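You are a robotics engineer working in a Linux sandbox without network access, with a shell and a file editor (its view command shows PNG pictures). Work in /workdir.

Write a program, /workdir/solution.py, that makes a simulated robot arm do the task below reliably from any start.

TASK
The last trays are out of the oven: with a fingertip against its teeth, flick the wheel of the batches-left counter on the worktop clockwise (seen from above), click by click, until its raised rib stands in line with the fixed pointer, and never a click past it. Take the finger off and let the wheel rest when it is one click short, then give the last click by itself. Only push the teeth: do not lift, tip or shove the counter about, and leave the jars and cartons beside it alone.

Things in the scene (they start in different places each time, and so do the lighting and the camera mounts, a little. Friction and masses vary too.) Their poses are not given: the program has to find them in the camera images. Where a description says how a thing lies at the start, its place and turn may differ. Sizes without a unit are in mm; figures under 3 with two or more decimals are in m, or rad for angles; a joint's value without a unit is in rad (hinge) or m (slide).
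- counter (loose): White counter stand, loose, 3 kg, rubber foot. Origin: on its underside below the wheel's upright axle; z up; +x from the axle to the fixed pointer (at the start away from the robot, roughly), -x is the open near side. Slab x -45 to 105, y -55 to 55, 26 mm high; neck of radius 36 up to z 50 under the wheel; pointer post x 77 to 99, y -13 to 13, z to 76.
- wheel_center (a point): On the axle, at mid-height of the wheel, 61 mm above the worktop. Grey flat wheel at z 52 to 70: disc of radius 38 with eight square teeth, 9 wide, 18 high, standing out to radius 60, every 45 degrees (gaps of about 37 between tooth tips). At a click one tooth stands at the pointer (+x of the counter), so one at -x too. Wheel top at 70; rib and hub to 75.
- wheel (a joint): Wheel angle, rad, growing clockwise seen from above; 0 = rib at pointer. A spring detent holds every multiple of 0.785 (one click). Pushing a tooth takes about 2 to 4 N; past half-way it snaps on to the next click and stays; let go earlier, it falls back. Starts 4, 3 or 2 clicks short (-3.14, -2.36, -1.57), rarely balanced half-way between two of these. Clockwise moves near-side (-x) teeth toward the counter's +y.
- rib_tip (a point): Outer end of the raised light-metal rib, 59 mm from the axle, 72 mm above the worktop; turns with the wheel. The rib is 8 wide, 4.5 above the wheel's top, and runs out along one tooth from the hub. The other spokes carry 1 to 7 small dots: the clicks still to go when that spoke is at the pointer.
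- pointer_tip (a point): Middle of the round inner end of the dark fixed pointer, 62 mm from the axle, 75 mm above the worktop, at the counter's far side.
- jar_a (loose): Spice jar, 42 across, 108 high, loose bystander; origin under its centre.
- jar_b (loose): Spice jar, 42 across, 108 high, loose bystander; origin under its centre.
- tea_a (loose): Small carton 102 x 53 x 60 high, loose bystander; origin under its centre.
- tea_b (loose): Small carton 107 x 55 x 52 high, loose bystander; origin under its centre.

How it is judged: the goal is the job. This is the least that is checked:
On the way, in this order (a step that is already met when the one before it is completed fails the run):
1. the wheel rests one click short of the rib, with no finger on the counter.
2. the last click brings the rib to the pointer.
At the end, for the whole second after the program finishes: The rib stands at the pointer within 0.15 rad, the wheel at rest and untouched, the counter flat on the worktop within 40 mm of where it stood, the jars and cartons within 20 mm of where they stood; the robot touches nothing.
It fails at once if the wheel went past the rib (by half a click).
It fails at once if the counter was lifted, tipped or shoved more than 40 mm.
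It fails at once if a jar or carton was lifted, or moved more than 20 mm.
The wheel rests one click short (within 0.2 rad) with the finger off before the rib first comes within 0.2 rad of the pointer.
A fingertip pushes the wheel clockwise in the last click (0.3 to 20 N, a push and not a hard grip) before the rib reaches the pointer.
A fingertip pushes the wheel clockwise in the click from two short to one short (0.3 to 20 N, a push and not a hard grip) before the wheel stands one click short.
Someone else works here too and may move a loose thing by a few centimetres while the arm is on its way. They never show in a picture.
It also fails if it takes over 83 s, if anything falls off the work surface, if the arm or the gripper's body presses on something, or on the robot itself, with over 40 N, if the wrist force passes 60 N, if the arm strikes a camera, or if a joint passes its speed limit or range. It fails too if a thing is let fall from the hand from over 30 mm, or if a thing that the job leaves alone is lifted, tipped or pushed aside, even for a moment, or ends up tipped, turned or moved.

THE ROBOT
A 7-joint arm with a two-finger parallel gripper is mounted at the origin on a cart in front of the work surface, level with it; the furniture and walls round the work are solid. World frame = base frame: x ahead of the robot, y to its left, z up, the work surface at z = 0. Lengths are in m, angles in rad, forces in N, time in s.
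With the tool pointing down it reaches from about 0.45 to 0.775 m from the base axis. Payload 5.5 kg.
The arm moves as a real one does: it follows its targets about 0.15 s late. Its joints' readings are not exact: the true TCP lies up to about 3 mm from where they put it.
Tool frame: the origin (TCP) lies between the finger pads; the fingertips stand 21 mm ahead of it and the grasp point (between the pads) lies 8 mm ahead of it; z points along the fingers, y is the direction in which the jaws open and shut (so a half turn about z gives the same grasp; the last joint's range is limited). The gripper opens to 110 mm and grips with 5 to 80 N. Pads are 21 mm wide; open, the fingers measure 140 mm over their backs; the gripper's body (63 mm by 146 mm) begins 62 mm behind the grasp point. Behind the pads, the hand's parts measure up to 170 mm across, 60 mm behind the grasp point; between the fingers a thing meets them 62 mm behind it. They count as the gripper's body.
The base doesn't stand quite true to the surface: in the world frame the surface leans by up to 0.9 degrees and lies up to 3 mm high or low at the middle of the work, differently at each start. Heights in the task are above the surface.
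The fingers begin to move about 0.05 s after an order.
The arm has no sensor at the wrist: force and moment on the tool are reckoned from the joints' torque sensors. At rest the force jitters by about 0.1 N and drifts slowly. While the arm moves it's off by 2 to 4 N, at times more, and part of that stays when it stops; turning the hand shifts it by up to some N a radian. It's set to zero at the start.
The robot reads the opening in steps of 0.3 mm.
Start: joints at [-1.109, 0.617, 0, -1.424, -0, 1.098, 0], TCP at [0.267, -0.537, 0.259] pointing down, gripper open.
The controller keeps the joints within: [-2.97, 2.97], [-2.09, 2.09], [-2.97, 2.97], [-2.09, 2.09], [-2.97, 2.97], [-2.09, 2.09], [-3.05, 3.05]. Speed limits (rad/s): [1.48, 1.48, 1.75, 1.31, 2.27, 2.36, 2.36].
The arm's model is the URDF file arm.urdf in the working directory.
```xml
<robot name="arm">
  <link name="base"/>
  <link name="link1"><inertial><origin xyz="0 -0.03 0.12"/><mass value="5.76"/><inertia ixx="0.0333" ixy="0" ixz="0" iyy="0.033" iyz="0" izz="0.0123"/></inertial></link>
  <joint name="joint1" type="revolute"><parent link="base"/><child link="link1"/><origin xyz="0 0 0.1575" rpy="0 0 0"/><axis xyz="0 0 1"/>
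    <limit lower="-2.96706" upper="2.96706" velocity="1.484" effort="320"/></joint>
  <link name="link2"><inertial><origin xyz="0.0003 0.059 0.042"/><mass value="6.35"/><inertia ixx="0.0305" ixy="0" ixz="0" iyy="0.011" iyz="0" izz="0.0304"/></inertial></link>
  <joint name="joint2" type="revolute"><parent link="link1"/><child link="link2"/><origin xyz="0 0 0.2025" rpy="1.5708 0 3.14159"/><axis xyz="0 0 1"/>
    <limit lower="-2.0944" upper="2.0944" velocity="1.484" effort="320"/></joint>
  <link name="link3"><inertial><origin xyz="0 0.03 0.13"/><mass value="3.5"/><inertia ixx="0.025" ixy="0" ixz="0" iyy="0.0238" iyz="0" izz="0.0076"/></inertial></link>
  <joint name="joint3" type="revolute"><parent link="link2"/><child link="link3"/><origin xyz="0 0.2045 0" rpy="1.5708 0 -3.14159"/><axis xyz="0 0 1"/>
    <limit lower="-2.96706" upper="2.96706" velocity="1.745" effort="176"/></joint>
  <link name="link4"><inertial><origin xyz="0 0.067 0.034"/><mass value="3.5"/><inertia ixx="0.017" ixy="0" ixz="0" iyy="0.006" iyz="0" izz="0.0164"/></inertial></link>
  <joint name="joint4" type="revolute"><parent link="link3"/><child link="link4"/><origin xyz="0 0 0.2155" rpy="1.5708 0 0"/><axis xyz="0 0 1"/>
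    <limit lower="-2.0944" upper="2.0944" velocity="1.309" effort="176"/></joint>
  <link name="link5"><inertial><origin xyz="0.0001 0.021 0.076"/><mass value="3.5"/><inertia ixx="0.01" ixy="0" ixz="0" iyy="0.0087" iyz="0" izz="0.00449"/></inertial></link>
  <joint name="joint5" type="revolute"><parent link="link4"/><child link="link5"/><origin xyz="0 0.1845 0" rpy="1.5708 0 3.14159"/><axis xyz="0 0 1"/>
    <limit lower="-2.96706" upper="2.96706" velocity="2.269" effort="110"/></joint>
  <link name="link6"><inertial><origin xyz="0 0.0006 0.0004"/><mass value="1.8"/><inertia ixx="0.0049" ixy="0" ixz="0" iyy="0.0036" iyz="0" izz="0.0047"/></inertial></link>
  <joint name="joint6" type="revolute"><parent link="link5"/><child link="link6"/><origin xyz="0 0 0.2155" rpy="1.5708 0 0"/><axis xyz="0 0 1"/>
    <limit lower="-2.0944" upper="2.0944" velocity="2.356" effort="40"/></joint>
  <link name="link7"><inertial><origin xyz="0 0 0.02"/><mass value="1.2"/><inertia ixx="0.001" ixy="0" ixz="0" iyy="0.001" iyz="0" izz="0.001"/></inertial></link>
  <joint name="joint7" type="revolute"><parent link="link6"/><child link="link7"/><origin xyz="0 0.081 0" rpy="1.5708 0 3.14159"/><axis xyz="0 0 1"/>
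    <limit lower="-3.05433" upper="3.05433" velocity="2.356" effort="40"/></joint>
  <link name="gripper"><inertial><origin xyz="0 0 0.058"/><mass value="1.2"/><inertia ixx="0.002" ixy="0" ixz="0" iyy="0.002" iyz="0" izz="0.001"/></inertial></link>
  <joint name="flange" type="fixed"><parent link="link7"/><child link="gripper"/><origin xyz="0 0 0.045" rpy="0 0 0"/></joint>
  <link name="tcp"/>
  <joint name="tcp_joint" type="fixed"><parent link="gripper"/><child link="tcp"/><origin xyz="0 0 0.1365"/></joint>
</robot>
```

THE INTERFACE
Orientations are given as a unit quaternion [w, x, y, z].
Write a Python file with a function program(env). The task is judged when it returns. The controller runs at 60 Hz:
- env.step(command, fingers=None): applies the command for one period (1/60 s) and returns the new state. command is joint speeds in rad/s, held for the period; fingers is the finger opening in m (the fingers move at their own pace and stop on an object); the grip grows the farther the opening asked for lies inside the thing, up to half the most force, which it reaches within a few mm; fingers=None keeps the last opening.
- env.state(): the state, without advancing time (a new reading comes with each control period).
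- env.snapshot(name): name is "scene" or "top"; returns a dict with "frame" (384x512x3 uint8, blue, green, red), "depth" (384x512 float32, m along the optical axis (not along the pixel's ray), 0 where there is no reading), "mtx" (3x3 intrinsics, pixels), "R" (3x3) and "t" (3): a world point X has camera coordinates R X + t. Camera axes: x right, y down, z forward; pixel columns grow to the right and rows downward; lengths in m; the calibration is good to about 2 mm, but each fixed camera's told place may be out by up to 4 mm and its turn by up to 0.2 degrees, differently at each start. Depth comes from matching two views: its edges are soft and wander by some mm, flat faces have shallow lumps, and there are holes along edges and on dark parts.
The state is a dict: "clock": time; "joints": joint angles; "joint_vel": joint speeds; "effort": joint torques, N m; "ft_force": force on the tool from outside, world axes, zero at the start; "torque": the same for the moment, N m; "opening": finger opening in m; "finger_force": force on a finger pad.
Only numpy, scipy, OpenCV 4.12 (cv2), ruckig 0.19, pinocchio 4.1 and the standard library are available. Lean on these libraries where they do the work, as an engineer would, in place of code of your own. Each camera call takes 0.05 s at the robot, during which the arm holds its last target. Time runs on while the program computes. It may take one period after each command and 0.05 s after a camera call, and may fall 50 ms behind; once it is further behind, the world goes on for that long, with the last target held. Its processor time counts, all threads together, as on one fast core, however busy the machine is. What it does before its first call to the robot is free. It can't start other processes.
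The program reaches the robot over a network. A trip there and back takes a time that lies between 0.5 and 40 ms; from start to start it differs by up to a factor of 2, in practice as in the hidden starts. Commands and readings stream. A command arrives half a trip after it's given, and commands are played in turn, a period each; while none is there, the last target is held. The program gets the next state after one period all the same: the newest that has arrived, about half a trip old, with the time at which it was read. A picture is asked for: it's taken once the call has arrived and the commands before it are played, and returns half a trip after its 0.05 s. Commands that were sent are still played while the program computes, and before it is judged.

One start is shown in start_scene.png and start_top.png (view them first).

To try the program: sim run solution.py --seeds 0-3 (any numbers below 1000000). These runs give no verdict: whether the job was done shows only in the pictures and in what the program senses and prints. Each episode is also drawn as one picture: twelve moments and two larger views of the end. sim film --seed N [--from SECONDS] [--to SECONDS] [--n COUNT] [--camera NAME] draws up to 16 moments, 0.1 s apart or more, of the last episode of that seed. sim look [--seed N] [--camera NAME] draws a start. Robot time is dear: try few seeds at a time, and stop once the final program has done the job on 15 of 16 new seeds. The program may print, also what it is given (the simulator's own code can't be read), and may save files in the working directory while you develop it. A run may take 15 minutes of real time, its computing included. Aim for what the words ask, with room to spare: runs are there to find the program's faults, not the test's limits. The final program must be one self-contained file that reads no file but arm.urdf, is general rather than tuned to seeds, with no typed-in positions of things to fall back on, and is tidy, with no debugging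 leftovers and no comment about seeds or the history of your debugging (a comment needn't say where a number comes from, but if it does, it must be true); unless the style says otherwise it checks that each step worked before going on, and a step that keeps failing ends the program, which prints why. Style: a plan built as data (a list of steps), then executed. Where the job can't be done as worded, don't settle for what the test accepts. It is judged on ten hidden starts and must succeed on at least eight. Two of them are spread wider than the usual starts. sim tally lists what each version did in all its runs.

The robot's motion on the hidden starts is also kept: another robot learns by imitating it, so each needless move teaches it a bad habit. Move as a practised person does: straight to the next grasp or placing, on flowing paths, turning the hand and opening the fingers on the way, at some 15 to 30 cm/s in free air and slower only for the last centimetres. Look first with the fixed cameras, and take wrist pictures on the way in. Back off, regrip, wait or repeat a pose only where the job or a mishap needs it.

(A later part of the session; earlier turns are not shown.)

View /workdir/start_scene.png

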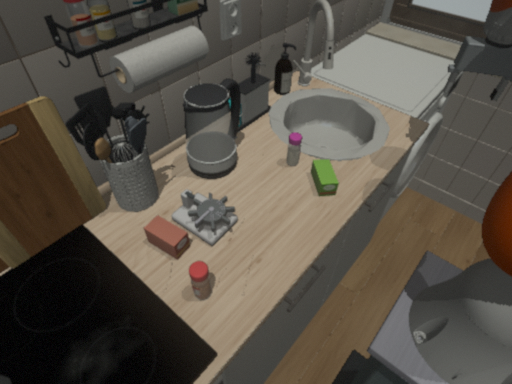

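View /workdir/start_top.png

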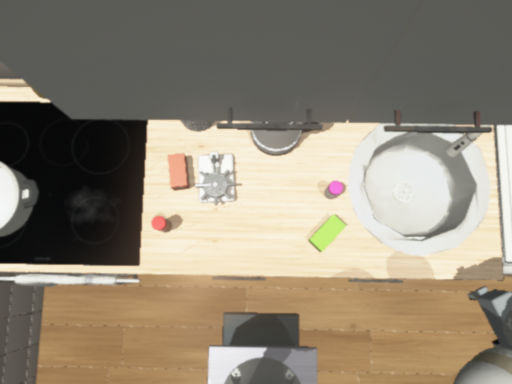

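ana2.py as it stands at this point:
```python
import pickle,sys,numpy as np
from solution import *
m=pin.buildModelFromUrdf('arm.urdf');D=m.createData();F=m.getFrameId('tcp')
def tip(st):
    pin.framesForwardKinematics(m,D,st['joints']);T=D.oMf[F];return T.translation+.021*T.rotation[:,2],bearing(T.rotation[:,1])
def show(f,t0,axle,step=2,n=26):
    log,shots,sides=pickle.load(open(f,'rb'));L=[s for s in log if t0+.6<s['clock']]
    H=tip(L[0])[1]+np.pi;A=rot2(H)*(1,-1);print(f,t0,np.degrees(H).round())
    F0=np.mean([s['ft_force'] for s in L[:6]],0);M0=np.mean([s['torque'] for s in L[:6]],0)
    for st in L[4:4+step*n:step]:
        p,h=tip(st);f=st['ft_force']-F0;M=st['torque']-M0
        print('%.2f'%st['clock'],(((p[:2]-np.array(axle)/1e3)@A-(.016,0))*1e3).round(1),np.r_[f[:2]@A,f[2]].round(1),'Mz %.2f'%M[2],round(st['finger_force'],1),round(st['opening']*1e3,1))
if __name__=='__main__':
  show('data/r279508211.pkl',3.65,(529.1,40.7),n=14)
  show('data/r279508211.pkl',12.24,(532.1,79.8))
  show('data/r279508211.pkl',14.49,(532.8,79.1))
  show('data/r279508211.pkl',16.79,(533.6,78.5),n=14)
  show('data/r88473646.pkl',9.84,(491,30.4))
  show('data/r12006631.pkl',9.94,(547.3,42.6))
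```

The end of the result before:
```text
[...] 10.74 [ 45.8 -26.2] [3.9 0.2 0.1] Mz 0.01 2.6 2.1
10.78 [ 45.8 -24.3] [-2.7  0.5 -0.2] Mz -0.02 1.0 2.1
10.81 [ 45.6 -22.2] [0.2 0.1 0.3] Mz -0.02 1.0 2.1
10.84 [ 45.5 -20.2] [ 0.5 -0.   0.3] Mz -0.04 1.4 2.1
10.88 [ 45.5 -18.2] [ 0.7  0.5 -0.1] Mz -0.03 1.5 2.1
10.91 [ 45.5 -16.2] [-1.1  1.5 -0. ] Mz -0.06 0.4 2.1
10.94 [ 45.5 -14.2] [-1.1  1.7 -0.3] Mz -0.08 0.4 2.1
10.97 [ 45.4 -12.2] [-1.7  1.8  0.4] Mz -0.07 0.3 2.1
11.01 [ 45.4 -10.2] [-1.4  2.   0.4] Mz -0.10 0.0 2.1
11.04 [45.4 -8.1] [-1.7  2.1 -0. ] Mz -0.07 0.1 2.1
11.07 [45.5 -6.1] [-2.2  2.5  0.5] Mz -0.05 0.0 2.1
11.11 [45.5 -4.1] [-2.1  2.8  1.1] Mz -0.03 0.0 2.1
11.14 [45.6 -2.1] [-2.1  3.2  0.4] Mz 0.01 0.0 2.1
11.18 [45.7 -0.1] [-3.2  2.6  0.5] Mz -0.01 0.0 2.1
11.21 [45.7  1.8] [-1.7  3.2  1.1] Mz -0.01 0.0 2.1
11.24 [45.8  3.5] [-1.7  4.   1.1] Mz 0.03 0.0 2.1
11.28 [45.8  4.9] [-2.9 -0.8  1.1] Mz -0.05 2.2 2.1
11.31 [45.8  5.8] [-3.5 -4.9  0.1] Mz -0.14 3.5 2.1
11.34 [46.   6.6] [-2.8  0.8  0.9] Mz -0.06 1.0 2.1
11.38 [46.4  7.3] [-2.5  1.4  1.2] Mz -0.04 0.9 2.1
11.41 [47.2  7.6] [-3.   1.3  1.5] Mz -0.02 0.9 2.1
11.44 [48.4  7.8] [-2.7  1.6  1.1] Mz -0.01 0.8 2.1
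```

```bash
cd /workdir; cp solution.py exp.py; cat >> exp.py <<'E'

import pickle
def program(env):
    global PUSH_LEAD,FORCE_LIMIT
    FORCE_LIMIT=9
    job=Job(env);job.approach();job.lower();job.click(3);arm=job.arm
    log=[];cmd=arm.command
    def c(p):
        st=cmd(p);log.append(st);return st
    arm.command=c
    V=dict(slow=(15,.046,.06,.015,0),lead0=(0,.046,.06,.06,0),shallow=(15,.052,.06,.06,0),high=(15,.046,.066,.06,0),deep=(15,.041,.06,.06,0),tang=(10,.047,.06,.06,1))
    for name,(lead,out,h,v,tang) in V.items():
        PUSH_LEAD=np.radians(lead)
        for k in range(3):
            s=job.side;c0=job.clicks;H=s.heading+tang*np.pi/2;d=-.0055*tang
            e=s.entry()-.004*tang if lead else -.023; end=out*np.tan(np.radians(33-lead))-.0155+d
            arm.move([Leg(s.tip(.074+d,e,h),H,.16)]);arm.move([Leg(s.tip(out+d,e,h),H,.16)]);n=len(log)
            if v<.05: ok=arm.move([Leg(s.tip(out+d,-.034,h),H,.06),Leg(s.tip(out+d,-.02,h),H,v,.001),Leg(s.tip(out+d,end,h),H,.06)],True)
            else: ok=arm.move([Leg(s.tip(out+d,end,h),H,v)],True)
            ff=[round(x['finger_force'],1) for x in log[n:]]
            arm.move([Leg(s.tip(.074+d,s.local(arm.tip[:2])[1],h),H,.16,.004),Leg(s.tip(.074+d,e,h),H,.16)])
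            job.eyes.look(arm)
            print(name,'t%.1f'%env.state()['clock'],ok,'%.2f->%.2f'%(c0,job.clicks),'yaw %.0f'%np.degrees(job.eyes.counter.yaw),ff[::2])
E
sim run exp.py --seeds 1
```

```text
seed 1: ran (47.96 s)
  peaks (forces smoothed over 0.04 s; joint_speed as a share of its limit): {'wrist_N': 20.18, 'joint_speed': 0.36}
  printed:
    slow t10.4 False 3.04->3.04 yaw 2 [0.0, 0.0, 0.0, 0.0, 0.0, 0.0, 0.0, 0.0, 0.0, 0.0, 1.4, 2.1, 2.6, 3.1, 3.8, 4.5, 5.2, 5.4, 5.2, 4.7, 4.1, 3.7, 3.4, 3.1, 2.6, 1.7, 0.5]
    slow t12.5 False 3.04->3.01 yaw 2 [0.0, 0.0, 0.0, 0.0, 0.0, 0.0, 0.0, 0.0, 0.0, 0.5, 1.9, 2.5, 3.0, 3.6, 4.3, 4.9, 5.1, 4.8, 4.4, 4.1, 3.8, 3.5, 3.0, 2.1, 0.8, 0.0]
    slow t14.8 False 3.01->3.01 yaw 2 [0.0, 0.0, 0.0, 0.0, 0.0, 0.0, 0.0, 0.0, 0.0, 0.0, 0.5, 1.4, 1.9, 2.4, 3.0, 3.7, 4.5, 5.3, 6.1, 6.3, 6.1, 5.6, 4.9, 4.2, 3.6, 3.1, 2.7, 2.5, 1.9]
    lead0 t17.1 False 3.01->3.02 yaw 1 [0.0, 0.0, 0.0, 0.0, 0.0, 0.0, 0.0, 0.0, 3.5, 7.3, 7.7, 7.7, 7.4, 6.2, 3.6, 0.7, 0.0, 0.0]
    lead0 t19.0 False 3.02->3.02 yaw -0 [0.0, 0.0, 0.0, 0.0, 0.0, 0.0, 0.0, 0.0, 3.3, 7.1, 8.0, 7.8, 7.6, 6.3, 3.7, 0.9, 0.0, 0.0]
    lead0 t20.9 False 3.02->3.01 yaw -1 [0.0, 0.0, 0.0, 0.0, 0.0, 0.0, 0.0, 1.1, 5.1, 2.5, 1.7, 1.1, 0.7, 0.5, 0.5, 0.5, 0.6]
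    shallow t23.2 False 3.01->3.02 yaw 0 [0.0, 0.0, 0.0, 0.0, 0.0, 0.0, 0.0, 0.0, 0.0, 2.2, 5.2, 2.3, 0.9, 0.7, 0.4, 0.2, 0.3, 0.7, 0.6, 0.0]
    shallow t25.1 False 3.02->3.01 yaw 0 [0.0, 0.0, 0.0, 0.0, 0.0, 0.0, 0.0, 0.0, 0.0, 1.8, 5.3, 0.6, 1.6, 0.8, 0.5, 0.2, 0.4, 0.4, 0.5, 0.0]
    shallow t26.9 False 3.01->3.03 yaw -1 [0.0, 0.0, 0.0, 0.0, 0.0, 0.0, 0.0, 0.0, 0.0, 1.0, 4.8, 8.4, 9.5, 9.1, 8.9, 6.9, 4.4, 1.6, 0.0, 0.0, 0.0]
    high t29.0 False 3.03->3.03 yaw -2 [0.0, 0.0, 0.0, 0.0, 0.0, 0.0, 0.0, 0.0, 0.0, 2.3, 5.6, 9.1, 2.8, 0.7, 0.9, 0.3, 0.1, 0.3, 0.3, 0.5, 0.0]
    high t30.9 False 3.03->2.98 yaw -0 [0.0, 0.0, 0.0, 0.0, 0.0, 0.0, 0.0, 0.0, 0.0, 3.0, 6.2, 2.7, 2.1, 0.5, 0.5, 0.4, 0.4, 0.3, 0.4, 0.0]
    high t33.0 False 2.98->3.01 yaw -3 [0.0, 0.0, 0.0, 0.0, 0.0, 0.0, 0.0, 0.0, 0.0, 0.0, 3.4, 6.8, 9.5, 8.4, 8.8, 7.6, 5.4, 2.9, 0.4, 0.0, 0.0, 0.0]
    deep t35.2 False 3.01->3.02 yaw -2 [0.0, 0.0, 0.0, 0.0, 0.0, 0.0, 0.0, 0.0, 0.0, 0.8, 4.7, 8.1, 0.6, 1.0, 0.7, 0.4, 0.7, 0.7, 0.4, 0.2, 0.0]
    deep t37.2 False 3.02->3.04 yaw -3 [0.0, 0.0, 0.0, 0.0, 0.0, 0.0, 0.0, 0.0, 0.0, 1.1, 5.0, 8.4, 9.1, 8.8, 7.5, 5.2, 2.5, 0.1, 0.0, 0.0]
    deep t39.2 False 3.04->3.03 yaw -3 [0.0, 0.0, 0.0, 0.0, 0.0, 0.0, 0.0, 0.0, 0.0, 2.9, 6.2, 1.3, 0.5, 0.7, 0.3, 0.4, 0.4, 0.4, 0.5, 0.0]
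    tang t43.3 False 3.03->3.03 yaw -3 [0.0, 0.0, 0.0, 0.0, 0.0, 0.0, 1.0, 3.1, 5.8, 1.2, 0.8, 0.6, 0.4, 0.2, 0.4]
    tang t45.0 False 3.03->3.03 yaw -3 [0.0, 0.0, 0.0, 0.0, 0.0, 0.0, 1.4, 3.7, 6.5, 9.3, 1.5, 1.1, 0.4, 0.3, 0.7]
    tang t46.7 False 3.03->3.03 yaw -3 [0.0, 0.0, 0.0, 0.0, 0.0, 0.0, 1.3, 3.6, 6.3, 9.1, 2.6, 1.3, 0.3, 1.1, 0.5]
seed 1 drawn, picture: /workdir/pics/film_28_1.png
1 run
```

```bash
cd /workdir; cat > ana3.py <<'E'
from ana2 import *
np.set_printoptions(suppress=True,linewidth=200)
def show(f,t0,t1,axle):
    log,shots,sides=pickle.load(open(f,'rb'));L=[s for s in log if t0<s['clock']<t1]
    H=tip(L[0])[1]+np.pi;A=rot2(H)*(1,-1);print(f,t0,np.degrees(H).round())
    F0=np.mean([s['ft_force'] for s in L[:4]],0);M0=np.mean([s['torque'] for s in L[:4]],0);E0=np.mean([s['effort'] for s in L[:4]],0)
    for st in L:
        p,h=tip(st);f=st['ft_force']-F0;M=st['torque']-M0
        print('%.2f'%st['clock'],(((p[:2]-np.array(axle)/1e3)@A-(.016,0))*1e3).round(1),round(p[2]*1e3,1),np.r_[f[:2]@A,f[2]].round(1),np.r_[M[:2]@A,M[2]].round(2),round(st['finger_force'],1),(st['effort']-E0)[4:].round(2),round(np.degrees(h),2))
show('data/r279508211.pkl',17.42,17.8,(533.6,78.5))
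show('data/r88473646.pkl',10.6,10.9,(491,30.4))
show('data/r12006631.pkl',10.5,10.85,(547.3,42.6))
show('data/r12006631.pkl',11.2,11.5,(547.3,42.6))
E
python ana3.py; sim film --seed 1 --camera top --from 0 --to 0.1 --n 1
```

View /workdir/pics/film_28_1.png

```text
data/r279508211.pkl 17.42 163.0
17.43 [ 46.4 -34.6] 59.8 [ 0.5 -0.2  0.2] [-0.    0.02  0.01] 0.0 [ 0.01 -0.09  0.05] -17.2
17.44 [ 46.2 -33.8] 59.8 [0.  0.2 0.3] [-0.02 -0.01  0.01] 0.0 [-0.01  0.03  0.01] -17.2
17.46 [ 46.1 -32.9] 59.8 [-0.3 -0.1 -0.1] [ 0.01 -0.01 -0.02] 0.0 [ 0.01  0.03 -0.02] -17.19
17.48 [ 46. -32.] 59.8 [-0.2  0.  -0.3] [ 0.01 -0.   -0.01] 0.0 [-0.    0.03 -0.04] -17.19
17.49 [ 45.9 -31.1] 59.8 [-0.1  0.2 -0.5] [ 0.01 -0.    0.  ] 0.0 [ 0.01  0.   -0.05] -17.19
17.51 [ 45.8 -30.1] 59.8 [-0.8 -0.2 -0.7] [ 0.09 -0.04 -0.03] 0.2 [ 0.03  0.09 -0.09] -17.19
17.52 [ 45.8 -29.2] 59.8 [ 2.  -4.4 -0.5] [ 1.01  0.48 -0.01] 2.4 [ 0.32 -0.75 -0.07] -17.19
17.54 [ 45.8 -28.4] 59.7 [ 3.4 -8.5  0.1] [ 1.81  0.76 -0.02] 4.2 [ 0.81 -1.86 -0.08] -17.19
17.56 [ 45.9 -27.7] 59.7 [  4.5 -12.3   1.1] [ 2.51  0.92 -0.03] 5.9 [ 1.26 -2.63 -0.11] -17.19
17.57 [ 46.  -26.9] 59.6 [  4.2 -13.8   1.8] [ 2.7   0.84 -0.05] 6.3 [ 1.57 -2.94 -0.12] -17.2
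17.59 [ 46.1 -26.1] 59.6 [  3.3 -12.5   2.6] [ 2.45  0.76 -0.06] 5.8 [ 1.52 -2.61 -0.15] -17.21
17.61 [ 46.  -25.2] 59.6 [  3.7 -12.4   3.1] [ 2.43  0.83 -0.05] 5.7 [ 1.38 -2.49 -0.15] -17.21
17.62 [ 46.  -24.2] 59.6 [  3.9 -12.9   3.1] [ 2.5   0.85 -0.05] 5.9 [ 1.35 -2.57 -0.14] -17.21
17.64 [ 46.  -23.3] 59.6 [  3.5 -12.7   3.2] [ 2.5   0.79 -0.06] 5.9 [ 1.37 -2.52 -0.16] -17.22
17.66 [ 46.  -22.3] 59.6 [  3.3 -13.    3.2] [ 2.49  0.78 -0.07] 5.9 [ 1.38 -2.46 -0.17] -17.21
17.68 [ 46.  -21.3] 59.6 [  3.4 -12.8   3.7] [ 2.48  0.76 -0.05] 5.9 [ 1.35 -2.46 -0.15] -17.22
17.69 [ 45.9 -20.3] 59.6 [  3.4 -12.7   3.7] [ 2.48  0.73 -0.05] 6.0 [ 1.35 -2.44 -0.15] -17.22
17.71 [ 45.9 -19.3] 59.6 [  3.1 -12.3   3.9] [ 2.48  0.68 -0.06] 6.0 [ 1.36 -2.36 -0.15] -17.22
17.73 [ 45.9 -18.3] 59.6 [  2.5 -12.4   3.9] [ 2.47  0.61 -0.06] 6.1 [ 1.37 -2.26 -0.16] -17.22
17.74 [ 45.9 -17.3] 59.6 [  2.5 -12.4   3.9] [ 2.49  0.56 -0.07] 6.1 [ 1.41 -2.21 -0.18] -17.22
17.76 [ 45.8 -16.3] 59.6 [  1.8 -12.4   3.8] [ 2.5   0.48 -0.07] 6.2 [ 1.42 -2.11 -0.17] -17.22
17.77 [ 45.8 -15.3] 59.6 [  1.7 -12.6   3.3] [ 2.55  0.43 -0.07] 6.3 [ 1.47 -2.1  -0.19] -17.22
17.79 [ 45.8 -14.3] 59.6 [  1.5 -12.5   3.7] [ 2.53  0.37 -0.09] 6.3 [ 1.48 -2.01 -0.19] -17.22
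data/r88473646.pkl 10.6 231.0
10.61 [ 46.  -35.5] 62.0 [-0.2  0.2 -0.1] [-0.04 -0.03 -0.02] 0.0 [-0.05 -0.04 -0.01] 50.97
10.62 [ 45.9 -34.6] 62.1 [-0.1  0.4  0.2] [-0.06  0.01 -0.01] 0.0 [-0.05 -0.09 -0.02] 50.97
10.64 [ 45.8 -33.6] 62.0 [ 0.2 -0.2 -0.1] [0.03 0.01 0.01] 0.0 [0.04 0.04 0.01] 50.97
10.66 [ 45.7 -32.6] 62.0 [ 0.  -0.5  0. ] [0.06 0.01 0.02] 0.0 [0.06 0.09 0.02] 50.97
10.68 [ 45.7 -31.7] 62.1 [0.1 0.1 0. ] [0.02 0.01 0.  ] 0.0 [0.03 0.02 0.01] 50.97
10.69 [ 45.6 -30.7] 62.0 [ 0.3 -1.  -0.4] [0.35 0.13 0.  ] 1.0 [0.01 0.15 0.  ] 50.97
10.71 [ 45.6 -29.7] 62.0 [ 4.3 -6.5 -0.1] [1.37 0.92 0.02] 3.3 [0.83 0.7  0.02] 50.97
10.72 [ 45.6 -29. ] 62.1 [  7.  -10.5  -0.2] [2.14 1.44 0.02] 5.1 [1.63 1.28 0.03] 50.96
10.74 [ 45.7 -28.2] 62.1 [ 3.7 -5.4  1.7] [ 0.36  0.19 -0.05] 0.4 [1.8  1.4  0.02] 50.95
10.76 [ 45.6 -27.2] 62.1 [ 1.2 -3.2  0.8] [ 0.69  0.45 -0.02] 1.9 [ 0.55  0.29 -0.01] 50.95
10.78 [ 45.6 -26.2] 62.1 [ 4.6 -5.   0.7] [ 1.1   0.88 -0.01] 2.9 [ 0.74  0.41 -0.  ] 50.95
10.79 [ 45.6 -25.2] 62.1 [ 1.2 -1.4  0.4] [ 0.29  0.24 -0.01] 0.8 [ 0.41  0.34 -0.  ] 50.95
10.81 [ 45.5 -24.1] 62.1 [ 0.8 -0.7  0.6] [ 0.15  0.17 -0.01] 0.6 [ 0.06 -0.   -0.01] 50.95
10.82 [ 45.5 -23. ] 62.1 [ 1.4 -1.2  0.7] [ 0.33  0.3  -0.02] 1.1 [ 0.15  0.01 -0.01] 50.96
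10.84 [ 45.4 -22. ] 62.1 [ 1.6 -2.8  0.8] [ 0.45  0.32 -0.02] 1.1 [ 0.34  0.28 -0.01] 50.96
10.86 [ 45.4 -21. ] 62.1 [ 0.9 -0.3  0.9] [ 0.16  0.24 -0.04] 0.9 [ 0.15  0.03 -0.03] 50.96
10.88 [ 45.4 -19.9] 62.1 [ 2.6 -2.6  0.6] [ 0.54  0.52 -0.03] 1.7 [ 0.35  0.09 -0.03] 50.96
10.89 [ 45.4 -18.9] 62.1 [ 1.4 -0.8  0.8] [ 0.25  0.31 -0.03] 1.1 [ 0.22  0.06 -0.02] 50.96
data/r12006631.pkl 10.5 214.0
10.51 [ 47.5 -38.5] 59.6 [-0.2 -0.  -0.2] [0.02 0.02 0.01] 0.0 [ 0.02 -0.04  0.02] 34.31
10.53 [ 47.1 -37.9] 59.6 [-0.1  0.  -0.2] [ 0.01 -0.02  0.01] 0.0 [0.01 0.06 0.01] 34.31
10.54 [ 46.9 -37.1] 59.6 [ 0.  -0.1  0.1] [-0.01  0.01 -0.01] 0.0 [-0.01 -0.01 -0.01] 34.31
10.56 [ 46.6 -36.3] 59.6 [0.2 0.  0.3] [-0.01 -0.01 -0.01] 0.0 [-0.01 -0.01 -0.02] 34.31
10.57 [ 46.5 -35.5] 59.5 [ 0.2 -0.  -0.3] [-0.04  0.04 -0.02] 0.0 [-0.01 -0.02 -0.03] 34.31
10.59 [ 46.3 -34.6] 59.5 [ 1.1 -1.9  0.2] [ 0.43  0.33 -0.01] 1.2 [ 0.12  0.08 -0.04] 34.31
10.61 [ 46.2 -33.8] 59.6 [ 3.1 -6.2 -0.4] [ 1.21  0.64 -0.01] 2.7 [ 0.9   0.26 -0.03] 34.31
10.62 [ 46.1 -33. ] 59.6 [ 4.3 -9.4  0.1] [ 1.87  1.01 -0.  ] 4.1 [ 1.57  0.61 -0.03] 34.3
10.64 [ 46.1 -32.3] 59.6 [  6.3 -13.3  -0.1] [2.6  1.43 0.01] 5.7 [ 2.27  0.81 -0.01] 34.29
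10.66 [ 46.1 -31.5] 59.6 [ 0.  -3.9  0.5] [0.68 0.24 0.  ] 1.5 [ 1.26  0.65 -0.02] 34.28
10.68 [ 46.  -30.5] 59.6 [-0.7 -0.8  0.7] [0.23 0.2  0.05] 0.6 [0.21 0.31 0.  ] 34.28
10.69 [ 45.8 -29.3] 59.6 [-1.  -0.7  0.6] [0.16 0.17 0.  ] 0.5 [-0.04  0.21 -0.02] 34.29
10.71 [ 45.8 -28.3] 59.6 [ 1.2 -1.7  0.8] [0.4  0.77 0.03] 2.2 [ 0.21 -0.02 -0.02] 34.29
10.72 [ 45.8 -27.2] 59.6 [ 4.3 -4.   0.7] [0.9  1.28 0.06] 3.9 [ 0.88 -0.41  0.02] 34.3
10.74 [ 45.8 -26.2] 59.6 [ 5.4 -2.7  0.1] [ 0.51  1.02 -0.  ] 2.6 [ 1.24 -0.78  0.  ] 34.29
10.76 [ 45.9 -25.2] 59.5 [ 3.  -2.5  0.2] [ 0.5   0.86 -0.02] 3.3 [ 0.72 -0.35 -0.04] 34.29
10.78 [ 45.8 -24.2] 59.6 [-1.2 -2.4 -0.2] [ 0.38 -0.02 -0.03] 1.0 [ 0.34  0.28 -0.06] 34.29
10.79 [ 45.7 -23.2] 59.6 [ 0.2 -0.4  0.4] [ 0.13  0.24 -0.01] 0.6 [ 0.05  0.36 -0.05] 34.29
10.81 [ 45.6 -22.2] 59.6 [ 1.7 -2.8  0.3] [ 0.37  0.48 -0.03] 1.0 [ 0.41  0.17 -0.06] 34.3
10.82 [ 45.6 -21.2] 59.6 [ 0.7 -1.5  0.3] [ 0.18  0.23 -0.03] 0.6 [ 0.3   0.18 -0.07] 34.29
10.84 [ 45.5 -20.2] 59.6 [ 2.  -2.9  0.3] [ 0.48  0.45 -0.05] 1.4 [ 0.31  0.13 -0.09] 34.3
data/r12006631.pkl 11.2 214.0
11.21 [45.7  1.8] 59.6 [0.3 0.3 0.1] [-0.16  0.04  0.  ] 0.0 [-0.03 -0.08  0.05] 34.31
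11.22 [45.8  2.7] 59.6 [0.1 0.4 0.2] [-0.15  0.    0.01] 0.0 [-0.03 -0.07  0.02] 34.31
11.24 [45.8  3.6] 59.6 [0.2 1.  0.1] [-0.15  0.03  0.04] 0.0 [-0.04 -0.1   0.01] 34.31
11.26 [45.8  4.3] 59.6 [-0.6 -1.7 -0.5] [ 0.47 -0.07 -0.04] 1.4 [ 0.1   0.25 -0.08] 34.31
11.28 [45.8  5. ] 59.6 [-1.  -3.7  0.1] [ 0.92 -0.15 -0.04] 2.2 [ 0.42  0.91 -0.12] 34.31
11.29 [45.8  5.5] 59.6 [-1.7 -6.  -0.5] [ 1.31 -0.23 -0.08] 2.9 [ 0.65  1.35 -0.18] 34.31
11.31 [45.8  5.8] 59.7 [-1.6 -7.9 -0.9] [ 1.61 -0.28 -0.13] 3.5 [ 0.84  1.61 -0.23] 34.3
11.32 [45.8  6.2] 59.7 [ 0.9 -1.8  0.2] [ 0.34  0.07 -0.04] 1.1 [ 0.48  0.55 -0.16] 34.3
11.34 [46.   6.7] 59.7 [-0.8 -2.1 -0.1] [ 0.34 -0.09 -0.05] 1.0 [ 0.18  0.24 -0.15] 34.3
11.36 [46.2  7. ] 59.6 [-0.7 -1.6  0.1] [ 0.32 -0.09 -0.03] 0.9 [ 0.15  0.15 -0.14] 34.3
11.38 [46.4  7.3] 59.7 [-0.6 -1.6  0.2] [ 0.3  -0.09 -0.03] 0.9 [ 0.14  0.15 -0.16] 34.31
11.39 [46.7  7.5] 59.6 [-0.8 -1.4  0.3] [ 0.29 -0.11 -0.02] 0.9 [ 0.15  0.15 -0.1 ] 34.31
11.41 [47.2  7.6] 59.7 [-1.1 -1.6  0.5] [ 0.3  -0.13 -0.02] 0.9 [ 0.16  0.14 -0.15] 34.31
11.43 [47.7  7.7] 59.6 [-1.2 -1.2  0.3] [ 0.3  -0.14  0.01] 0.8 [ 0.17  0.12 -0.17] 34.31
11.44 [48.4  7.8] 59.6 [-0.8 -1.3  0.1] [ 0.28 -0.13  0.  ] 0.8 [ 0.18  0.07 -0.16] 34.31
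11.46 [49.2  7.9] 59.6 [-1.  -0.9  0.2] [ 0.29 -0.14  0.03] 0.8 [ 0.16  0.07 -0.12] 34.31
11.47 [50.2  8. ] 59.6 [-1.2 -1.8  0.1] [ 0.26 -0.11 -0.02] 0.8 [ 0.15  0.14 -0.14] 34.31
11.49 [51.3  8. ] 59.6 [-1.1 -1.7 -0.4] [ 0.25 -0.08 -0.04] 0.8 [ 0.16  0.13 -0.12] 34.32
picture: /workdir/pics/part_1_1.png
```

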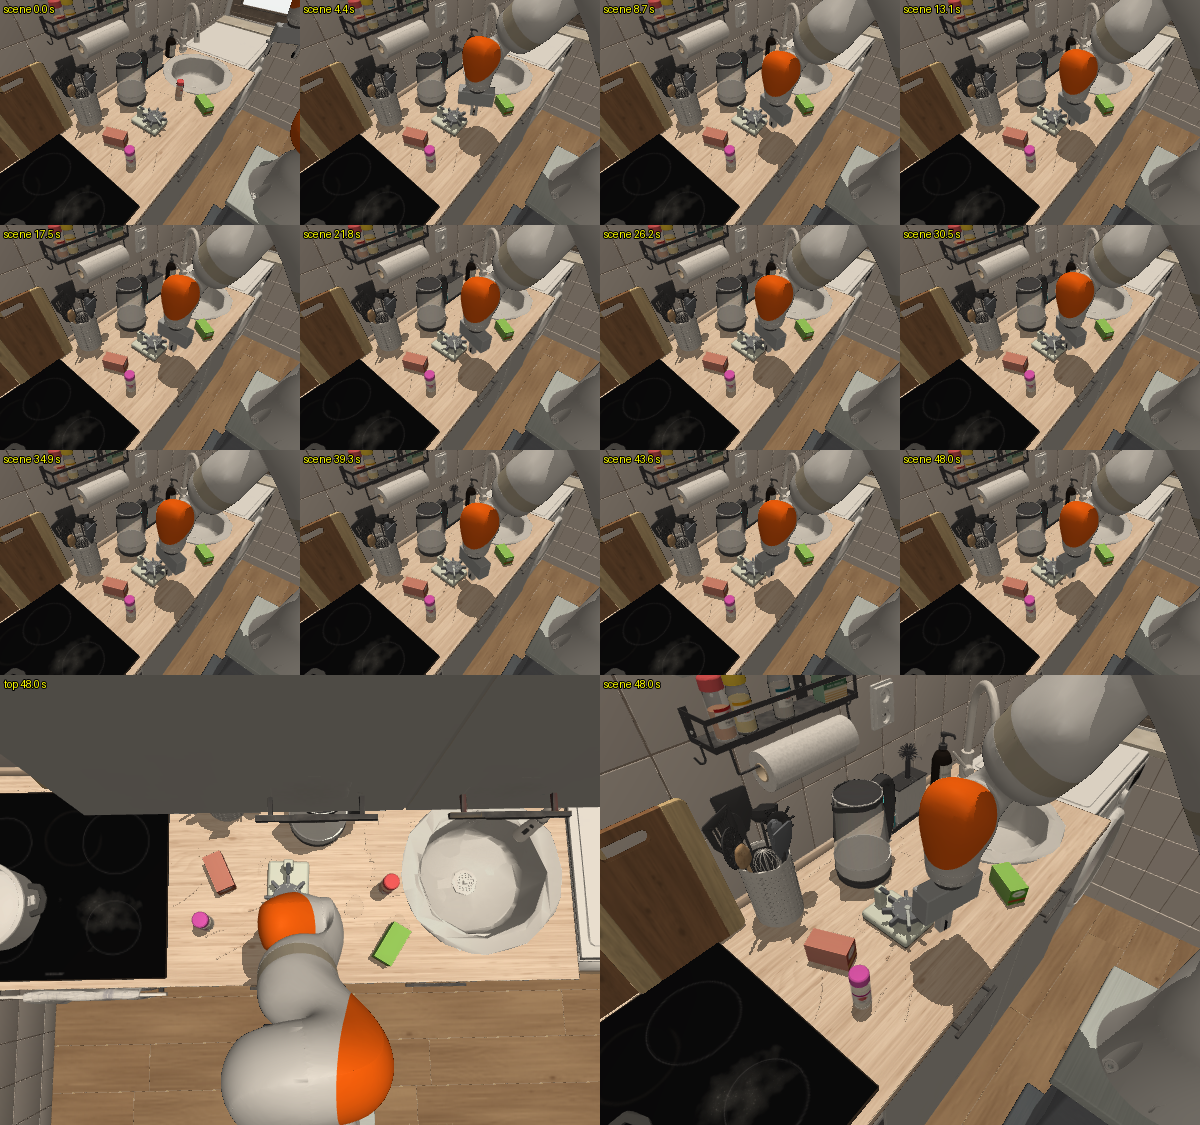

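```bash
cd /workdir; cp solution.py exp.py; cat >> exp.py <<'E'

def program(env):
    job=Job(env);job.approach();job.lower()
    if abs(wrap(job.clicks,1))>.15: job.click(int(job.clicks))
    arm=job.arm;log=[];cmd=arm.command
    def c(p):
        st=cmd(p);log.append(st['finger_force']);return st
    arm.command=c
    def go(s,y):
        t=s.tip(PUSH_OUT,y);return c(np.r_[np.hypot(*t[:2]),bearing(t),t[2],arm.pose[3]])['finger_force']
    def ramp(s,y0,y1,v):
        for y in np.linspace(y0,y1,max(2,int(abs(y1-y0)/v*60)+1))[1:]: go(s,y)
    for name in ['hold','dither','back','fast']*4:
        if env.state()['clock']>76: break
        s=job.side;c0=job.clicks;H=s.heading;e=-.042
        arm.move([Leg(s.tip(.072,e),H,.16,.003),Leg(s.tip(PUSH_OUT,e),H,.16)]);n=len(log)
        if name=='fast':
            ramp(s,e,-.023,.22);y=-.023
            for _ in range(22): go(s,y)
        elif name=='back':
            # enter the gap ahead and push the same tooth backwards
            arm.move([Leg(s.tip(.072,e),H,.16,.003),Leg(s.tip(.072,.007),H,.16,.003),Leg(s.tip(PUSH_OUT,.007),H,.16)]);n=len(log)
            ramp(s,.007,-.004,.04)
            for _ in range(15): go(s,-.004)
            ramp(s,-.004,.007,.06);print('   backwards',np.round(log[n:][::2],1).tolist())
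            arm.move([Leg(s.tip(.072,.007),H,.16,.003),Leg(s.tip(.072,e),H,.16,.003),Leg(s.tip(PUSH_OUT,e),H,.16)]);n=len(log)
            ramp(s,e,-.024,.06);y=-.024
            for _ in range(15): go(s,y)
        else:
            y=-.037;ramp(s,e,y,.06);f=0
            for i in range(150):
                y+=np.clip((3.5 if name=='hold' else 3)-f,-2,2)*.004/60
                f=go(s,y+(name=='dither')*(i>50)*.0028*np.sin(i*2*np.pi/12))
                if y>-.022:break
        ff=np.round(log[n:],1);free=max(log[-8:])<2
        if free: arm.move([Leg(s.tip(PUSH_OUT,.005),H,.06)],True)
        else: arm.move([Leg(s.tip(PUSH_OUT,e),H,.06)])
        arm.move([Leg(s.tip(.072,s.local(arm.tip[:2])[1]),H,.16,.004),Leg(s.tip(.072,e),H,.16)])
        ok=job.eyes.look(arm)
        print(name,'t%.1f'%env.state()['clock'],free,ok,'%.2f->%.2f'%(c0,job.clicks),'yaw %.0f'%np.degrees(job.eyes.counter.yaw),'max',ff.max(),(ff[::3] if len(ff)>50 else ff).tolist())
E
sim run exp.py --seeds 1
```

```text
seed 1: ran (76.13 s, 0.05 s of it while the program computed)
  peaks (forces smoothed over 0.04 s; joint_speed as a share of its limit): {'wrist_N': 20.01, 'joint_speed': 0.36}
  printed:
    hold t12.2 False True 3.04->3.03 yaw 3 max 4.1 [0.0, 0.0, 0.0, 0.0, 0.0, 0.0, 0.0, 0.0, 0.6, 1.2, 1.8, 2.5, 3.1, 3.6, 3.9, 4.1, 4.1, 4.0, 3.9, 3.7, 3.6, 3.4, 3.4, 3.4, 3.4, 3.4, 3.4, 3.4, 3.4, 3.4, 3.5, 3.5, 3.5, 3.5, 3.5, 3.5, 3.5, 3.5, 3.5, 3.5, 3.5, 3.5, 3.5, 3.5, 3.5, 3.5, 3.5, 3.5, 3.5, 3.5, 3.5, 3.5]
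    dither t16.2 False True 3.03->2.96 yaw 4 max 4.8 [0.0, 0.0, 0.0, 0.0, 0.0, 0.0, 0.0, 0.0, 0.0, 0.5, 1.2, 1.8, 2.4, 3.0, 3.3, 3.5, 3.6, 3.5, 3.4, 3.3, 4.3, 3.9, 1.4, 1.5, 3.9, 3.8, 1.6, 1.8, 4.3, 4.2, 1.8, 1.9, 4.4, 4.2, 1.8, 1.9, 4.3, 4.1, 1.7, 1.8, 4.3, 4.1, 1.7, 1.8, 4.3, 4.1, 1.7, 1.8, 4.3, 4.1, 1.7, 1.8]
       backwards [0.0, 0.0, 0.0, 0.0, 0.0, 0.0, 0.0, 0.0, 0.0, 0.0, 2.2, 3.6, 4.4, 4.9, 5.1, 5.3, 5.4, 5.2, 4.0, 2.0, 0.0]
    back t22.4 True True 2.96->2.05 yaw 2 max 3.3 [0.0, 0.0, 0.0, 0.0, 0.0, 0.0, 0.0, 0.0, 0.0, 0.0, 0.0, 0.0, 0.0, 0.0, 0.0, 0.0, 2.0, 1.5, 1.4, 1.6, 2.3, 3.3, 0.8, 0.8, 1.7, 1.5, 1.0, 1.6, 0.6, 0.7, 0.7, 0.6, 0.7]
    fast t25.1 True True 2.05->1.02 yaw 2 max 10.3 [0.0, 0.0, 0.0, 0.0, 0.0, 0.0, 0.0, 0.0, 6.3, 10.3, 0.1, 1.0, 0.8, 0.8, 0.7, 0.6, 0.6, 0.6, 0.3, 1.1, 1.5, 0.6, 0.7, 0.7, 0.8, 0.8, 0.8]
    hold t29.1 False True 1.02->1.02 yaw 1 max 4.1 [0.0, 0.0, 0.0, 0.0, 0.0, 0.0, 0.0, 0.0, 0.0, 0.0, 0.7, 1.4, 2.0, 2.7, 3.3, 3.8, 4.0, 4.1, 4.1, 4.0, 3.9, 3.7, 3.5, 3.4, 3.4, 3.3, 3.4, 3.4, 3.4, 3.4, 3.4, 3.4, 3.5, 3.5, 3.5, 3.5, 3.5, 3.5, 3.5, 3.5, 3.5, 3.5, 3.5, 3.5, 3.5, 3.5, 3.5, 3.5, 3.5, 3.5, 3.5, 3.5]
    dither t33.0 False True 1.02->1.01 yaw 3 max 4.8 [0.0, 0.0, 0.0, 0.0, 0.0, 0.0, 0.0, 0.0, 0.3, 0.9, 1.5, 2.1, 2.7, 3.2, 3.5, 3.6, 3.6, 3.5, 3.3, 3.2, 4.3, 3.8, 1.3, 1.4, 3.9, 3.9, 1.6, 1.8, 4.3, 4.2, 1.8, 1.9, 4.4, 4.2, 1.7, 1.9, 4.3, 4.1, 1.7, 1.8, 4.3, 4.1, 1.7, 1.8, 4.3, 4.1, 1.7, 1.8, 4.3, 4.1, 1.7, 1.8]
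       backwards [0.0, 0.0, 0.0, 0.0, 0.0, 0.0, 0.0, 0.0, 0.0, 0.0, 2.4, 3.8, 4.6, 5.0, 5.3, 5.5, 5.6, 5.4, 4.2, 2.1, 0.0]
    back t38.6 False True 1.01->1.00 yaw -1 max 8.8 [0.0, 0.0, 0.0, 0.0, 0.0, 0.0, 0.0, 0.0, 0.0, 0.0, 0.0, 0.0, 0.0, 0.0, 0.0, 0.4, 2.8, 4.8, 6.6, 8.3, 8.8, 8.1, 8.1, 8.4, 7.8, 7.3, 7.2, 7.2, 7.3, 7.4, 7.4, 7.4, 7.5]
    fast t41.4 True True 1.00->0.01 yaw -1 max 1.8 [0.0, 0.0, 0.0, 0.0, 0.0, 0.0, 0.0, 0.0, 1.8, 1.5, 1.2, 1.0, 1.3, 1.8, 1.2, 0.5, 0.6, 0.9, 0.6, 0.5, 0.7, 1.4, 0.6, 0.5, 0.6, 0.4, 0.7]
    hold t45.4 False True 0.01->0.04 yaw -1 max 4.1 [0.0, 0.0, 0.0, 0.0, 0.0, 0.0, 0.0, 0.0, 0.0, 0.4, 1.1, 1.7, 2.3, 3.0, 3.5, 3.9, 4.1, 4.1, 4.0, 3.9, 3.8, 3.6, 3.5, 3.4, 3.4, 3.4, 3.4, 3.4, 3.4, 3.4, 3.5, 3.5, 3.5, 3.5, 3.5, 3.5, 3.5, 3.5, 3.5, 3.5, 3.5, 3.5, 3.5, 3.5, 3.5, 3.5, 3.5, 3.5, 3.5, 3.5, 3.5, 3.5]
    dither t49.4 False True 0.04->0.03 yaw -0 max 4.9 [0.0, 0.0, 0.0, 0.0, 0.0, 0.0, 0.0, 0.0, 0.0, 0.0, 0.3, 1.0, 1.6, 2.3, 2.9, 3.3, 3.5, 3.6, 3.6, 3.4, 4.5, 4.0, 1.4, 1.4, 4.0, 3.8, 1.5, 1.7, 4.3, 4.2, 1.7, 1.9, 4.4, 4.2, 1.7, 1.8, 4.3, 4.1, 1.7, 1.8, 4.3, 4.1, 1.7, 1.8, 4.3, 4.2, 1.7, 1.8, 4.3, 4.2, 1.7, 1.8]
       backwards [0.0, 0.0, 0.0, 0.0, 0.0, 0.0, 0.0, 0.0, 0.0, 0.0, 0.9, 2.6, 3.4, 3.8, 4.1, 4.2, 4.3, 4.2, 3.0, 1.1, 0.0]
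    back t55.5 True True 0.03->-0.98 yaw -1 max 2.4 [0.0, 0.0, 0.0, 0.0, 0.0, 0.0, 0.0, 0.0, 0.0, 0.0, 0.0, 0.0, 0.0, 0.0, 0.0, 1.2, 1.4, 1.4, 1.5, 1.3, 1.6, 2.4, 1.2, 1.8, 1.9, 0.7, 0.4, 0.7, 0.7, 0.7, 0.6, 0.8, 0.5]
    fast t58.1 True True -0.98->-1.98 yaw -1 max 6.4 [0.0, 0.0, 0.0, 0.0, 0.0, 0.0, 0.0, 0.0, 0.8, 6.4, 3.2, 0.9, 1.5, 1.6, 2.0, 1.1, 0.3, 1.2, 0.6, 0.6, 0.6, 0.6, 0.6, 0.6, 0.7, 0.4, 0.7]
    hold t62.1 False True -1.98->6.00 yaw -1 max 4.0 [0.0, 0.0, 0.0, 0.0, 0.0, 0.0, 0.0, 0.0, 0.6, 1.2, 1.8, 2.4, 3.0, 3.5, 3.8, 4.0, 4.0, 3.9, 3.8, 3.7, 3.6, 3.5, 3.4, 3.4, 3.4, 3.4, 3.4, 3.4, 3.5, 3.5, 3.5, 3.5, 3.5, 3.5, 3.5, 3.5, 3.5, 3.5, 3.5, 3.5, 3.5, 3.5, 3.5, 3.5, 3.5, 3.5, 3.5, 3.5, 3.5, 3.5, 3.5, 3.5]
    dither t66.0 False True 6.00->-1.99 yaw -0 max 4.7 [0.0, 0.0, 0.0, 0.0, 0.0, 0.0, 0.0, 0.0, 0.2, 0.7, 1.3, 1.8, 2.4, 2.9, 3.2, 3.4, 3.5, 3.4, 3.3, 3.2, 4.3, 3.9, 1.5, 1.7, 4.0, 3.8, 1.6, 1.9, 4.2, 4.1, 1.8, 2.0, 4.3, 4.1, 1.7, 2.0, 4.3, 4.1, 1.7, 1.9, 4.3, 4.1, 1.7, 1.9, 4.3, 4.1, 1.7, 1.9, 4.3, 4.1, 1.7, 1.9]
       backwards [0.0, 0.0, 0.0, 0.0, 0.0, 0.0, 0.0, 0.0, 0.0, 0.0, 0.0, 1.6, 1.0, 1.0, 0.9, 0.9, 0.9, 1.1, 0.7, 0.7, 0.0]
    back t72.0 True True -1.99->5.68 yaw -4 max 8.3 [0.0, 0.0, 0.0, 0.0, 0.0, 0.0, 0.0, 0.0, 0.0, 0.0, 0.0, 0.0, 0.0, 0.0, 0.6, 2.9, 4.7, 6.5, 8.3, 1.1, 1.1, 0.8, 0.8, 0.8, 0.7, 0.6, 1.3, 0.9, 0.6, 1.0, 1.2, 1.3, 0.7]
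    fast t74.8 True True 5.68->5.58 yaw -7 max 0.0 [0.0, 0.0, 0.0, 0.0, 0.0, 0.0, 0.0, 0.0, 0.0, 0.0, 0.0, 0.0, 0.0, 0.0, 0.0, 0.0, 0.0, 0.0, 0.0, 0.0, 0.0, 0.0, 0.0, 0.0, 0.0, 0.0, 0.0]
seed 1 drawn, picture: /workdir/pics/film_29_1.png
1 run
```

```bash
cd /workdir; cp solution.py exp.py; cat >> exp.py <<'E'

class Mirror(Side):
    @property
    def heading(self): return self.counter.yaw+np.pi+self.index*CLICK+PUSH_LEAD
    def axes(self): return rot2(self.heading)
def program(env):
    job=Job(env);job.approach();job.lower()
    if abs(wrap(job.clicks,1))>.15: job.click(int(job.clicks))
    arm=job.arm;log=[];cmd=arm.command
    def c(p):
        st=cmd(p);log.append((st['finger_force'],*arm.measured()[0][:2],*st['ft_force']));return st
    arm.command=c
    def go(s,y):
        t=s.tip(PUSH_OUT,y);return c(np.r_[np.hypot(*t[:2]),bearing(t),t[2],arm.pose[3]])['finger_force']
    d=1
    for v,y1 in [(.11,-.022),(.16,-.019),(.22,-.014),(.30,-.008)]*8:
        if env.state()['clock']>70: break
        c0=job.clicks;turn=(d==1 and c0<-.5) or (d==-1 and c0>3.5)
        if turn:d=-d
        s=job.side if d==1 else Mirror(job.eyes.counter,job.index-1);H=s.heading;e=-.055
        if turn: arm.move([Leg(s.tip(.08,.03),H,.16,.01),Leg(s.tip(.076,-.02),H,.16)])
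        arm.move([Leg(s.tip(.072,-.035),H,.16,.01),Leg(s.tip(PUSH_OUT,e),H,.16)]);n=len(log)
        y=e;u=0;jam=0
        while y<.006:
            u=min(v,u+2.5/60) if y<y1 else .05
            y+=u/60;f=go(s,y);jam=jam+1 if f>4 else 0
            if jam>4:break
        if jam>4: arm.move([Leg(s.tip(PUSH_OUT,-.04),H,.16)])
        else: arm.wait(.15)
        L=np.array(log[n:]);Y=s.local(L[:,1:3])[:,1];i=np.argmax(L[:,0]>.3)
        arm.move([Leg(s.tip(.072,s.local(arm.tip[:2])[1]),H,.16,.004),Leg(s.tip(.072,-.035),H,.16)])
        a0=job.eyes.counter.axle;ok=job.eyes.look(arm)
        print(v,d,'JAM' if jam>4 else 'ok ',ok,'%.2f->%.2f'%(c0,job.clicks),'moved %.1f'%(1e3*np.linalg.norm(job.eyes.counter.axle-a0)),'y %.1f v %.3f'%(Y[i]*1e3,(Y[i-1]-Y[i-3])*30),'F %.0f'%np.linalg.norm(L[i:,3:]-L[i-1,3:],axis=1).max(),L[i:i+7,0].round(1).tolist(),'end',L[-15:,0].max().round(1))
E
sim run exp.py --seeds 1-2
```

```text
seed 1: ran (72.81 s, 0.07 s of it while the program computed)
  peaks (forces smoothed over 0.04 s; joint_speed as a share of its limit): {'wrist_N': 20.96, 'joint_speed': 0.33}
  printed:
    0.11 1 JAM True 3.02->2.99 moved 6.7 y -35.0 v 0.103 F 19 [2.9, 6.8, 7.5, 5.4, 5.0, 5.8, 5.8] end 2.9
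    0.16 1 ok  True 2.99->2.01 moved 1.0 y -32.5 v 0.143 F 21 [5.8, 6.4, 2.7, 1.9, 1.2, 0.7, 1.5] end 0.4
    0.22 1 ok  True 2.01->1.02 moved 0.3 y -33.0 v 0.177 F 8 [4.7, 1.8, 1.4, 1.0, 1.2, 1.1, 0.9] end 0.1
    0.3 1 ok  True 1.02->0.01 moved 1.8 y -33.1 v 0.204 F 7 [4.7, 2.1, 1.9, 2.1, 1.2, 1.4, 1.1] end 0.6
    0.11 1 ok  True 0.01->-0.99 moved 1.0 y -35.0 v 0.103 F 4 [1.5, 1.3, 1.2, 1.1, 1.0, 1.5, 0.7] end 0.4
    0.16 -1 ok  False -0.99->-0.99 moved 0.0 y -25.8 v 0.138 F 6 [1.5, 1.2, 1.1, 1.0, 1.3, 2.2, 1.7] end 0.7
    0.22 -1 ok  False -0.99->-0.99 moved 0.0 y -23.8 v 0.190 F 6 [1.5, 1.2, 1.0, 0.9, 1.2, 0.9, 0.5] end 3.7
    0.3 -1 ok  False -0.99->-0.99 moved 0.0 y -25.2 v 0.236 F 5 [4.1, 1.3, 1.5, 1.1, 0.8, 0.7, 1.2] end 1.2
    0.11 -1 ok  False -0.99->-0.99 moved 0.0 y -25.2 v 0.094 F 6 [1.3, 1.1, 1.2, 1.1, 1.3, 2.1, 0.7] end 1.7
    0.16 -1 ok  False -0.99->-0.99 moved 0.0 y -25.8 v 0.138 F 15 [1.7, 6.1, 1.1, 1.1, 1.8, 0.9, 1.8] end 1.4
    0.22 -1 ok  False -0.99->-0.99 moved 0.0 y -23.8 v 0.191 F 18 [7.5, 2.5, 1.6, 1.1, 1.3, 1.1, 1.3] end 7.7
    0.3 -1 JAM False -0.99->-0.99 moved 0.0 y -33.3 v 0.204 F 42 [20.6, 8.1, 8.2, 8.0, 6.3, 6.4, 6.1] end 0.0
    0.11 -1 JAM False -0.99->-0.99 moved 0.0 y -4.6 v 0.050 F 20 [1.0, 5.9, 7.7, 7.0, 7.3, 7.8, 7.6] end 0.0
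    0.16 -1 ok  False -0.99->-0.99 moved 0.0 y 3.1 v 0.048 F 14 [2.4, 5.2, 6.9, 6.2, 6.6] end 6.9
    0.22 -1 ok  False -0.99->-0.99 moved 0.0 y 4.7 v 0.039 F 9 [0.5, 2.8, 4.0] end 4.0
    0.3 -1 ok  False -0.99->-0.99 moved 0.0 y -52.6 v 0.025 F 5 [0.0, 0.0, 0.0, 0.0, 0.0, 0.0, 0.0] end 0.0
    0.11 -1 ok  False -0.99->-0.99 moved 0.0 y 5.4 v 0.027 F 1 [0.6] end 0.6
    0.16 -1 ok  False -0.99->-0.99 moved 0.0 y -52.6 v 0.021 F 3 [0.0, 0.0, 0.0, 0.0, 0.0, 0.0, 0.0] end 0.0
    0.22 -1 ok  False -0.99->-0.99 moved 0.0 y 5.5 v 0.027 F 2 [1.3] end 1.3
    0.3 -1 ok  False -0.99->-0.99 moved 0.0 y -52.6 v 0.025 F 4 [0.0, 0.0, 0.0, 0.0, 0.0, 0.0, 0.0] end 0.0
    0.11 -1 ok  False -0.99->-0.99 moved 0.0 y 5.4 v 0.027 F 1 [0.4] end 0.4
    0.16 -1 ok  False -0.99->-0.99 moved 0.0 y 4.6 v 0.032 F 1 [0.3, 0.0] end 0.3
    0.22 -1 ok  False -0.99->-0.99 moved 0.0 y 5.2 v 0.033 F 2 [0.3, 1.1] end 1.1
    0.3 -1 ok  False -0.99->-0.99 moved 0.0 y -52.6 v 0.026 F 5 [0.0, 0.0, 0.0, 0.0, 0.0, 0.0, 0.0] end 0.3
    0.11 -1 ok  False -0.99->-0.99 moved 0.0 y -52.6 v 0.022 F 3 [0.0, 0.0, 0.0, 0.0, 0.0, 0.0, 0.0] end 0.2
    0.16 -1 ok  False -0.99->-0.99 moved 0.0 y -52.6 v 0.022 F 3 [0.0, 0.0, 0.0, 0.0, 0.0, 0.0, 0.0] end 0.1
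seed 2: ran (72.99 s, 0.08 s of it while the program computed)
  peaks (forces smoothed over 0.04 s; joint_speed as a share of its limit): {'wrist_N': 36.49, 'joint_speed': 0.37}
  printed:
    0.11 1 ok  True 3.02->2.02 moved 1.0 y -33.2 v 0.105 F 15 [2.8, 6.0, 1.2, 2.6, 4.9, 5.9, 3.7] end 2.5
    0.16 1 ok  True 2.02->1.01 moved 1.4 y -32.4 v 0.144 F 21 [3.9, 5.8, 10.9, 11.7, 8.0, 0.8, 1.1] end 2.2
    0.22 1 ok  True 1.01->0.02 moved 0.4 y -33.0 v 0.176 F 9 [2.5, 0.5, 1.1, 5.8, 1.6, 1.6, 1.6] end 1.7
    0.3 1 ok  True 0.02->-0.97 moved 0.2 y -33.0 v 0.204 F 7 [3.4, 1.5, 4.0, 5.2, 1.4, 1.1, 1.1] end 0.6
    0.11 -1 ok  False -0.97->-0.97 moved 0.0 y -25.2 v 0.094 F 13 [2.5, 5.1, 0.2, 1.2, 2.5, 0.9, 0.9] end 4.5
    0.16 -1 ok  False -0.97->-0.97 moved 0.0 y -25.9 v 0.138 F 5 [0.4, 1.3, 1.2, 1.2, 1.7, 1.2, 1.7] end 2.8
    0.22 -1 ok  False -0.97->-0.97 moved 0.0 y -23.8 v 0.190 F 11 [6.0, 2.9, 2.5, 1.3, 1.5, 0.8, 1.4] end 5.0
    0.3 -1 ok  False -0.97->-0.97 moved 0.0 y -25.2 v 0.235 F 6 [2.5, 2.1, 2.5, 1.2, 2.0, 1.5, 1.0] end 3.5
    0.11 -1 ok  False -0.97->-0.97 moved 0.0 y -25.2 v 0.095 F 17 [2.4, 4.9, 3.5, 0.7, 1.4, 1.9, 1.7] end 4.8
    0.16 -1 ok  False -0.97->-0.97 moved 0.0 y -25.9 v 0.137 F 23 [0.6, 2.6, 1.9, 2.9, 1.1, 1.1, 1.2] end 10.9
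    0.22 -1 JAM False -0.97->-0.97 moved 0.0 y -36.2 v 0.164 F 43 [1.1, 19.8, 12.7, 8.1, 6.1, 6.9, 4.9] end 1.6
    0.3 -1 JAM False -0.97->-0.97 moved 0.0 y -15.3 v 0.209 F 39 [5.6, 10.9, 12.4, 18.9, 17.0, 17.5, 19.0] end 0.0
    0.11 -1 JAM False -0.97->-0.97 moved 0.0 y -8.8 v 0.050 F 32 [1.1, 2.5, 3.7, 4.7, 5.7, 6.9, 8.0] end 0.0
    0.16 -1 JAM False -0.97->-0.97 moved 0.0 y -24.1 v 0.127 F 40 [9.0, 13.5, 14.3, 14.4, 14.6, 14.9, 15.0] end 0.1
    0.22 -1 ok  False -0.97->-0.97 moved 0.0 y -16.8 v 0.149 F 14 [1.0, 4.2, 3.2, 2.9, 2.4, 1.3, 0.7] end 6.2
    0.3 -1 ok  False -0.97->-0.97 moved 0.0 y -52.5 v 0.025 F 5 [0.0, 0.0, 0.0, 0.0, 0.0, 0.0, 0.0] end 0.0
    0.11 -1 ok  False -0.97->-0.97 moved 0.0 y -52.6 v 0.022 F 4 [0.0, 0.0, 0.0, 0.0, 0.0, 0.0, 0.0] end 0.0
    0.16 -1 ok  False -0.97->-0.97 moved 0.0 y -52.6 v 0.022 F 2 [0.0, 0.0, 0.0, 0.0, 0.0, 0.0, 0.0] end 0.0
    0.22 -1 ok  False -0.97->-0.97 moved 0.0 y -52.6 v 0.022 F 4 [0.0, 0.0, 0.0, 0.0, 0.0, 0.0, 0.0] end 0.0
    0.3 -1 ok  False -0.97->-0.97 moved 0.0 y -52.6 v 0.026 F 5 [0.0, 0.0, 0.0, 0.0, 0.0, 0.0, 0.0] end 0.0
    0.11 -1 ok  False -0.97->-0.97 moved 0.0 y -52.5 v 0.021 F 2 [0.0, 0.0, 0.0, 0.0, 0.0, 0.0, 0.0] end 0.0
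    0.16 -1 ok  False -0.97->-0.97 moved 0.0 y -52.5 v 0.022 F 2 [0.0, 0.0, 0.0, 0.0, 0.0, 0.0, 0.0] end 0.0
    0.22 -1 ok  False -0.97->-0.97 moved 0.0 y -52.5 v 0.022 F 4 [0.0, 0.0, 0.0, 0.0, 0.0, 0.0, 0.0] end 0.0
    0.3 -1 ok  False -0.97->-0.97 moved 0.0 y -52.5 v 0.026 F 5 [0.0, 0.0, 0.0, 0.0, 0.0, 0.0, 0.0] end 0.0
    0.11 -1 ok  False -0.97->-0.97 moved 0.0 y -52.5 v 0.022 F 2 [0.0, 0.0, 0.0, 0.0, 0.0, 0.0, 0.0] end 0.0
    0.16 -1 ok  False -0.97->-0.97 moved 0.0 y -52.6 v 0.023 F 4 [0.0, 0.0, 0.0, 0.0, 0.0, 0.0, 0.0] end 0.0
    0.22 -1 ok  False -0.97->-0.97 moved 0.0 y -52.5 v 0.022 F 4 [0.0, 0.0, 0.0, 0.0, 0.0, 0.0, 0.0] end 0.0
seed 1 drawn, picture: /workdir/pics/film_31_1.png
seed 2 drawn, picture: /workdir/pics/film_31_2.png
2 run
```

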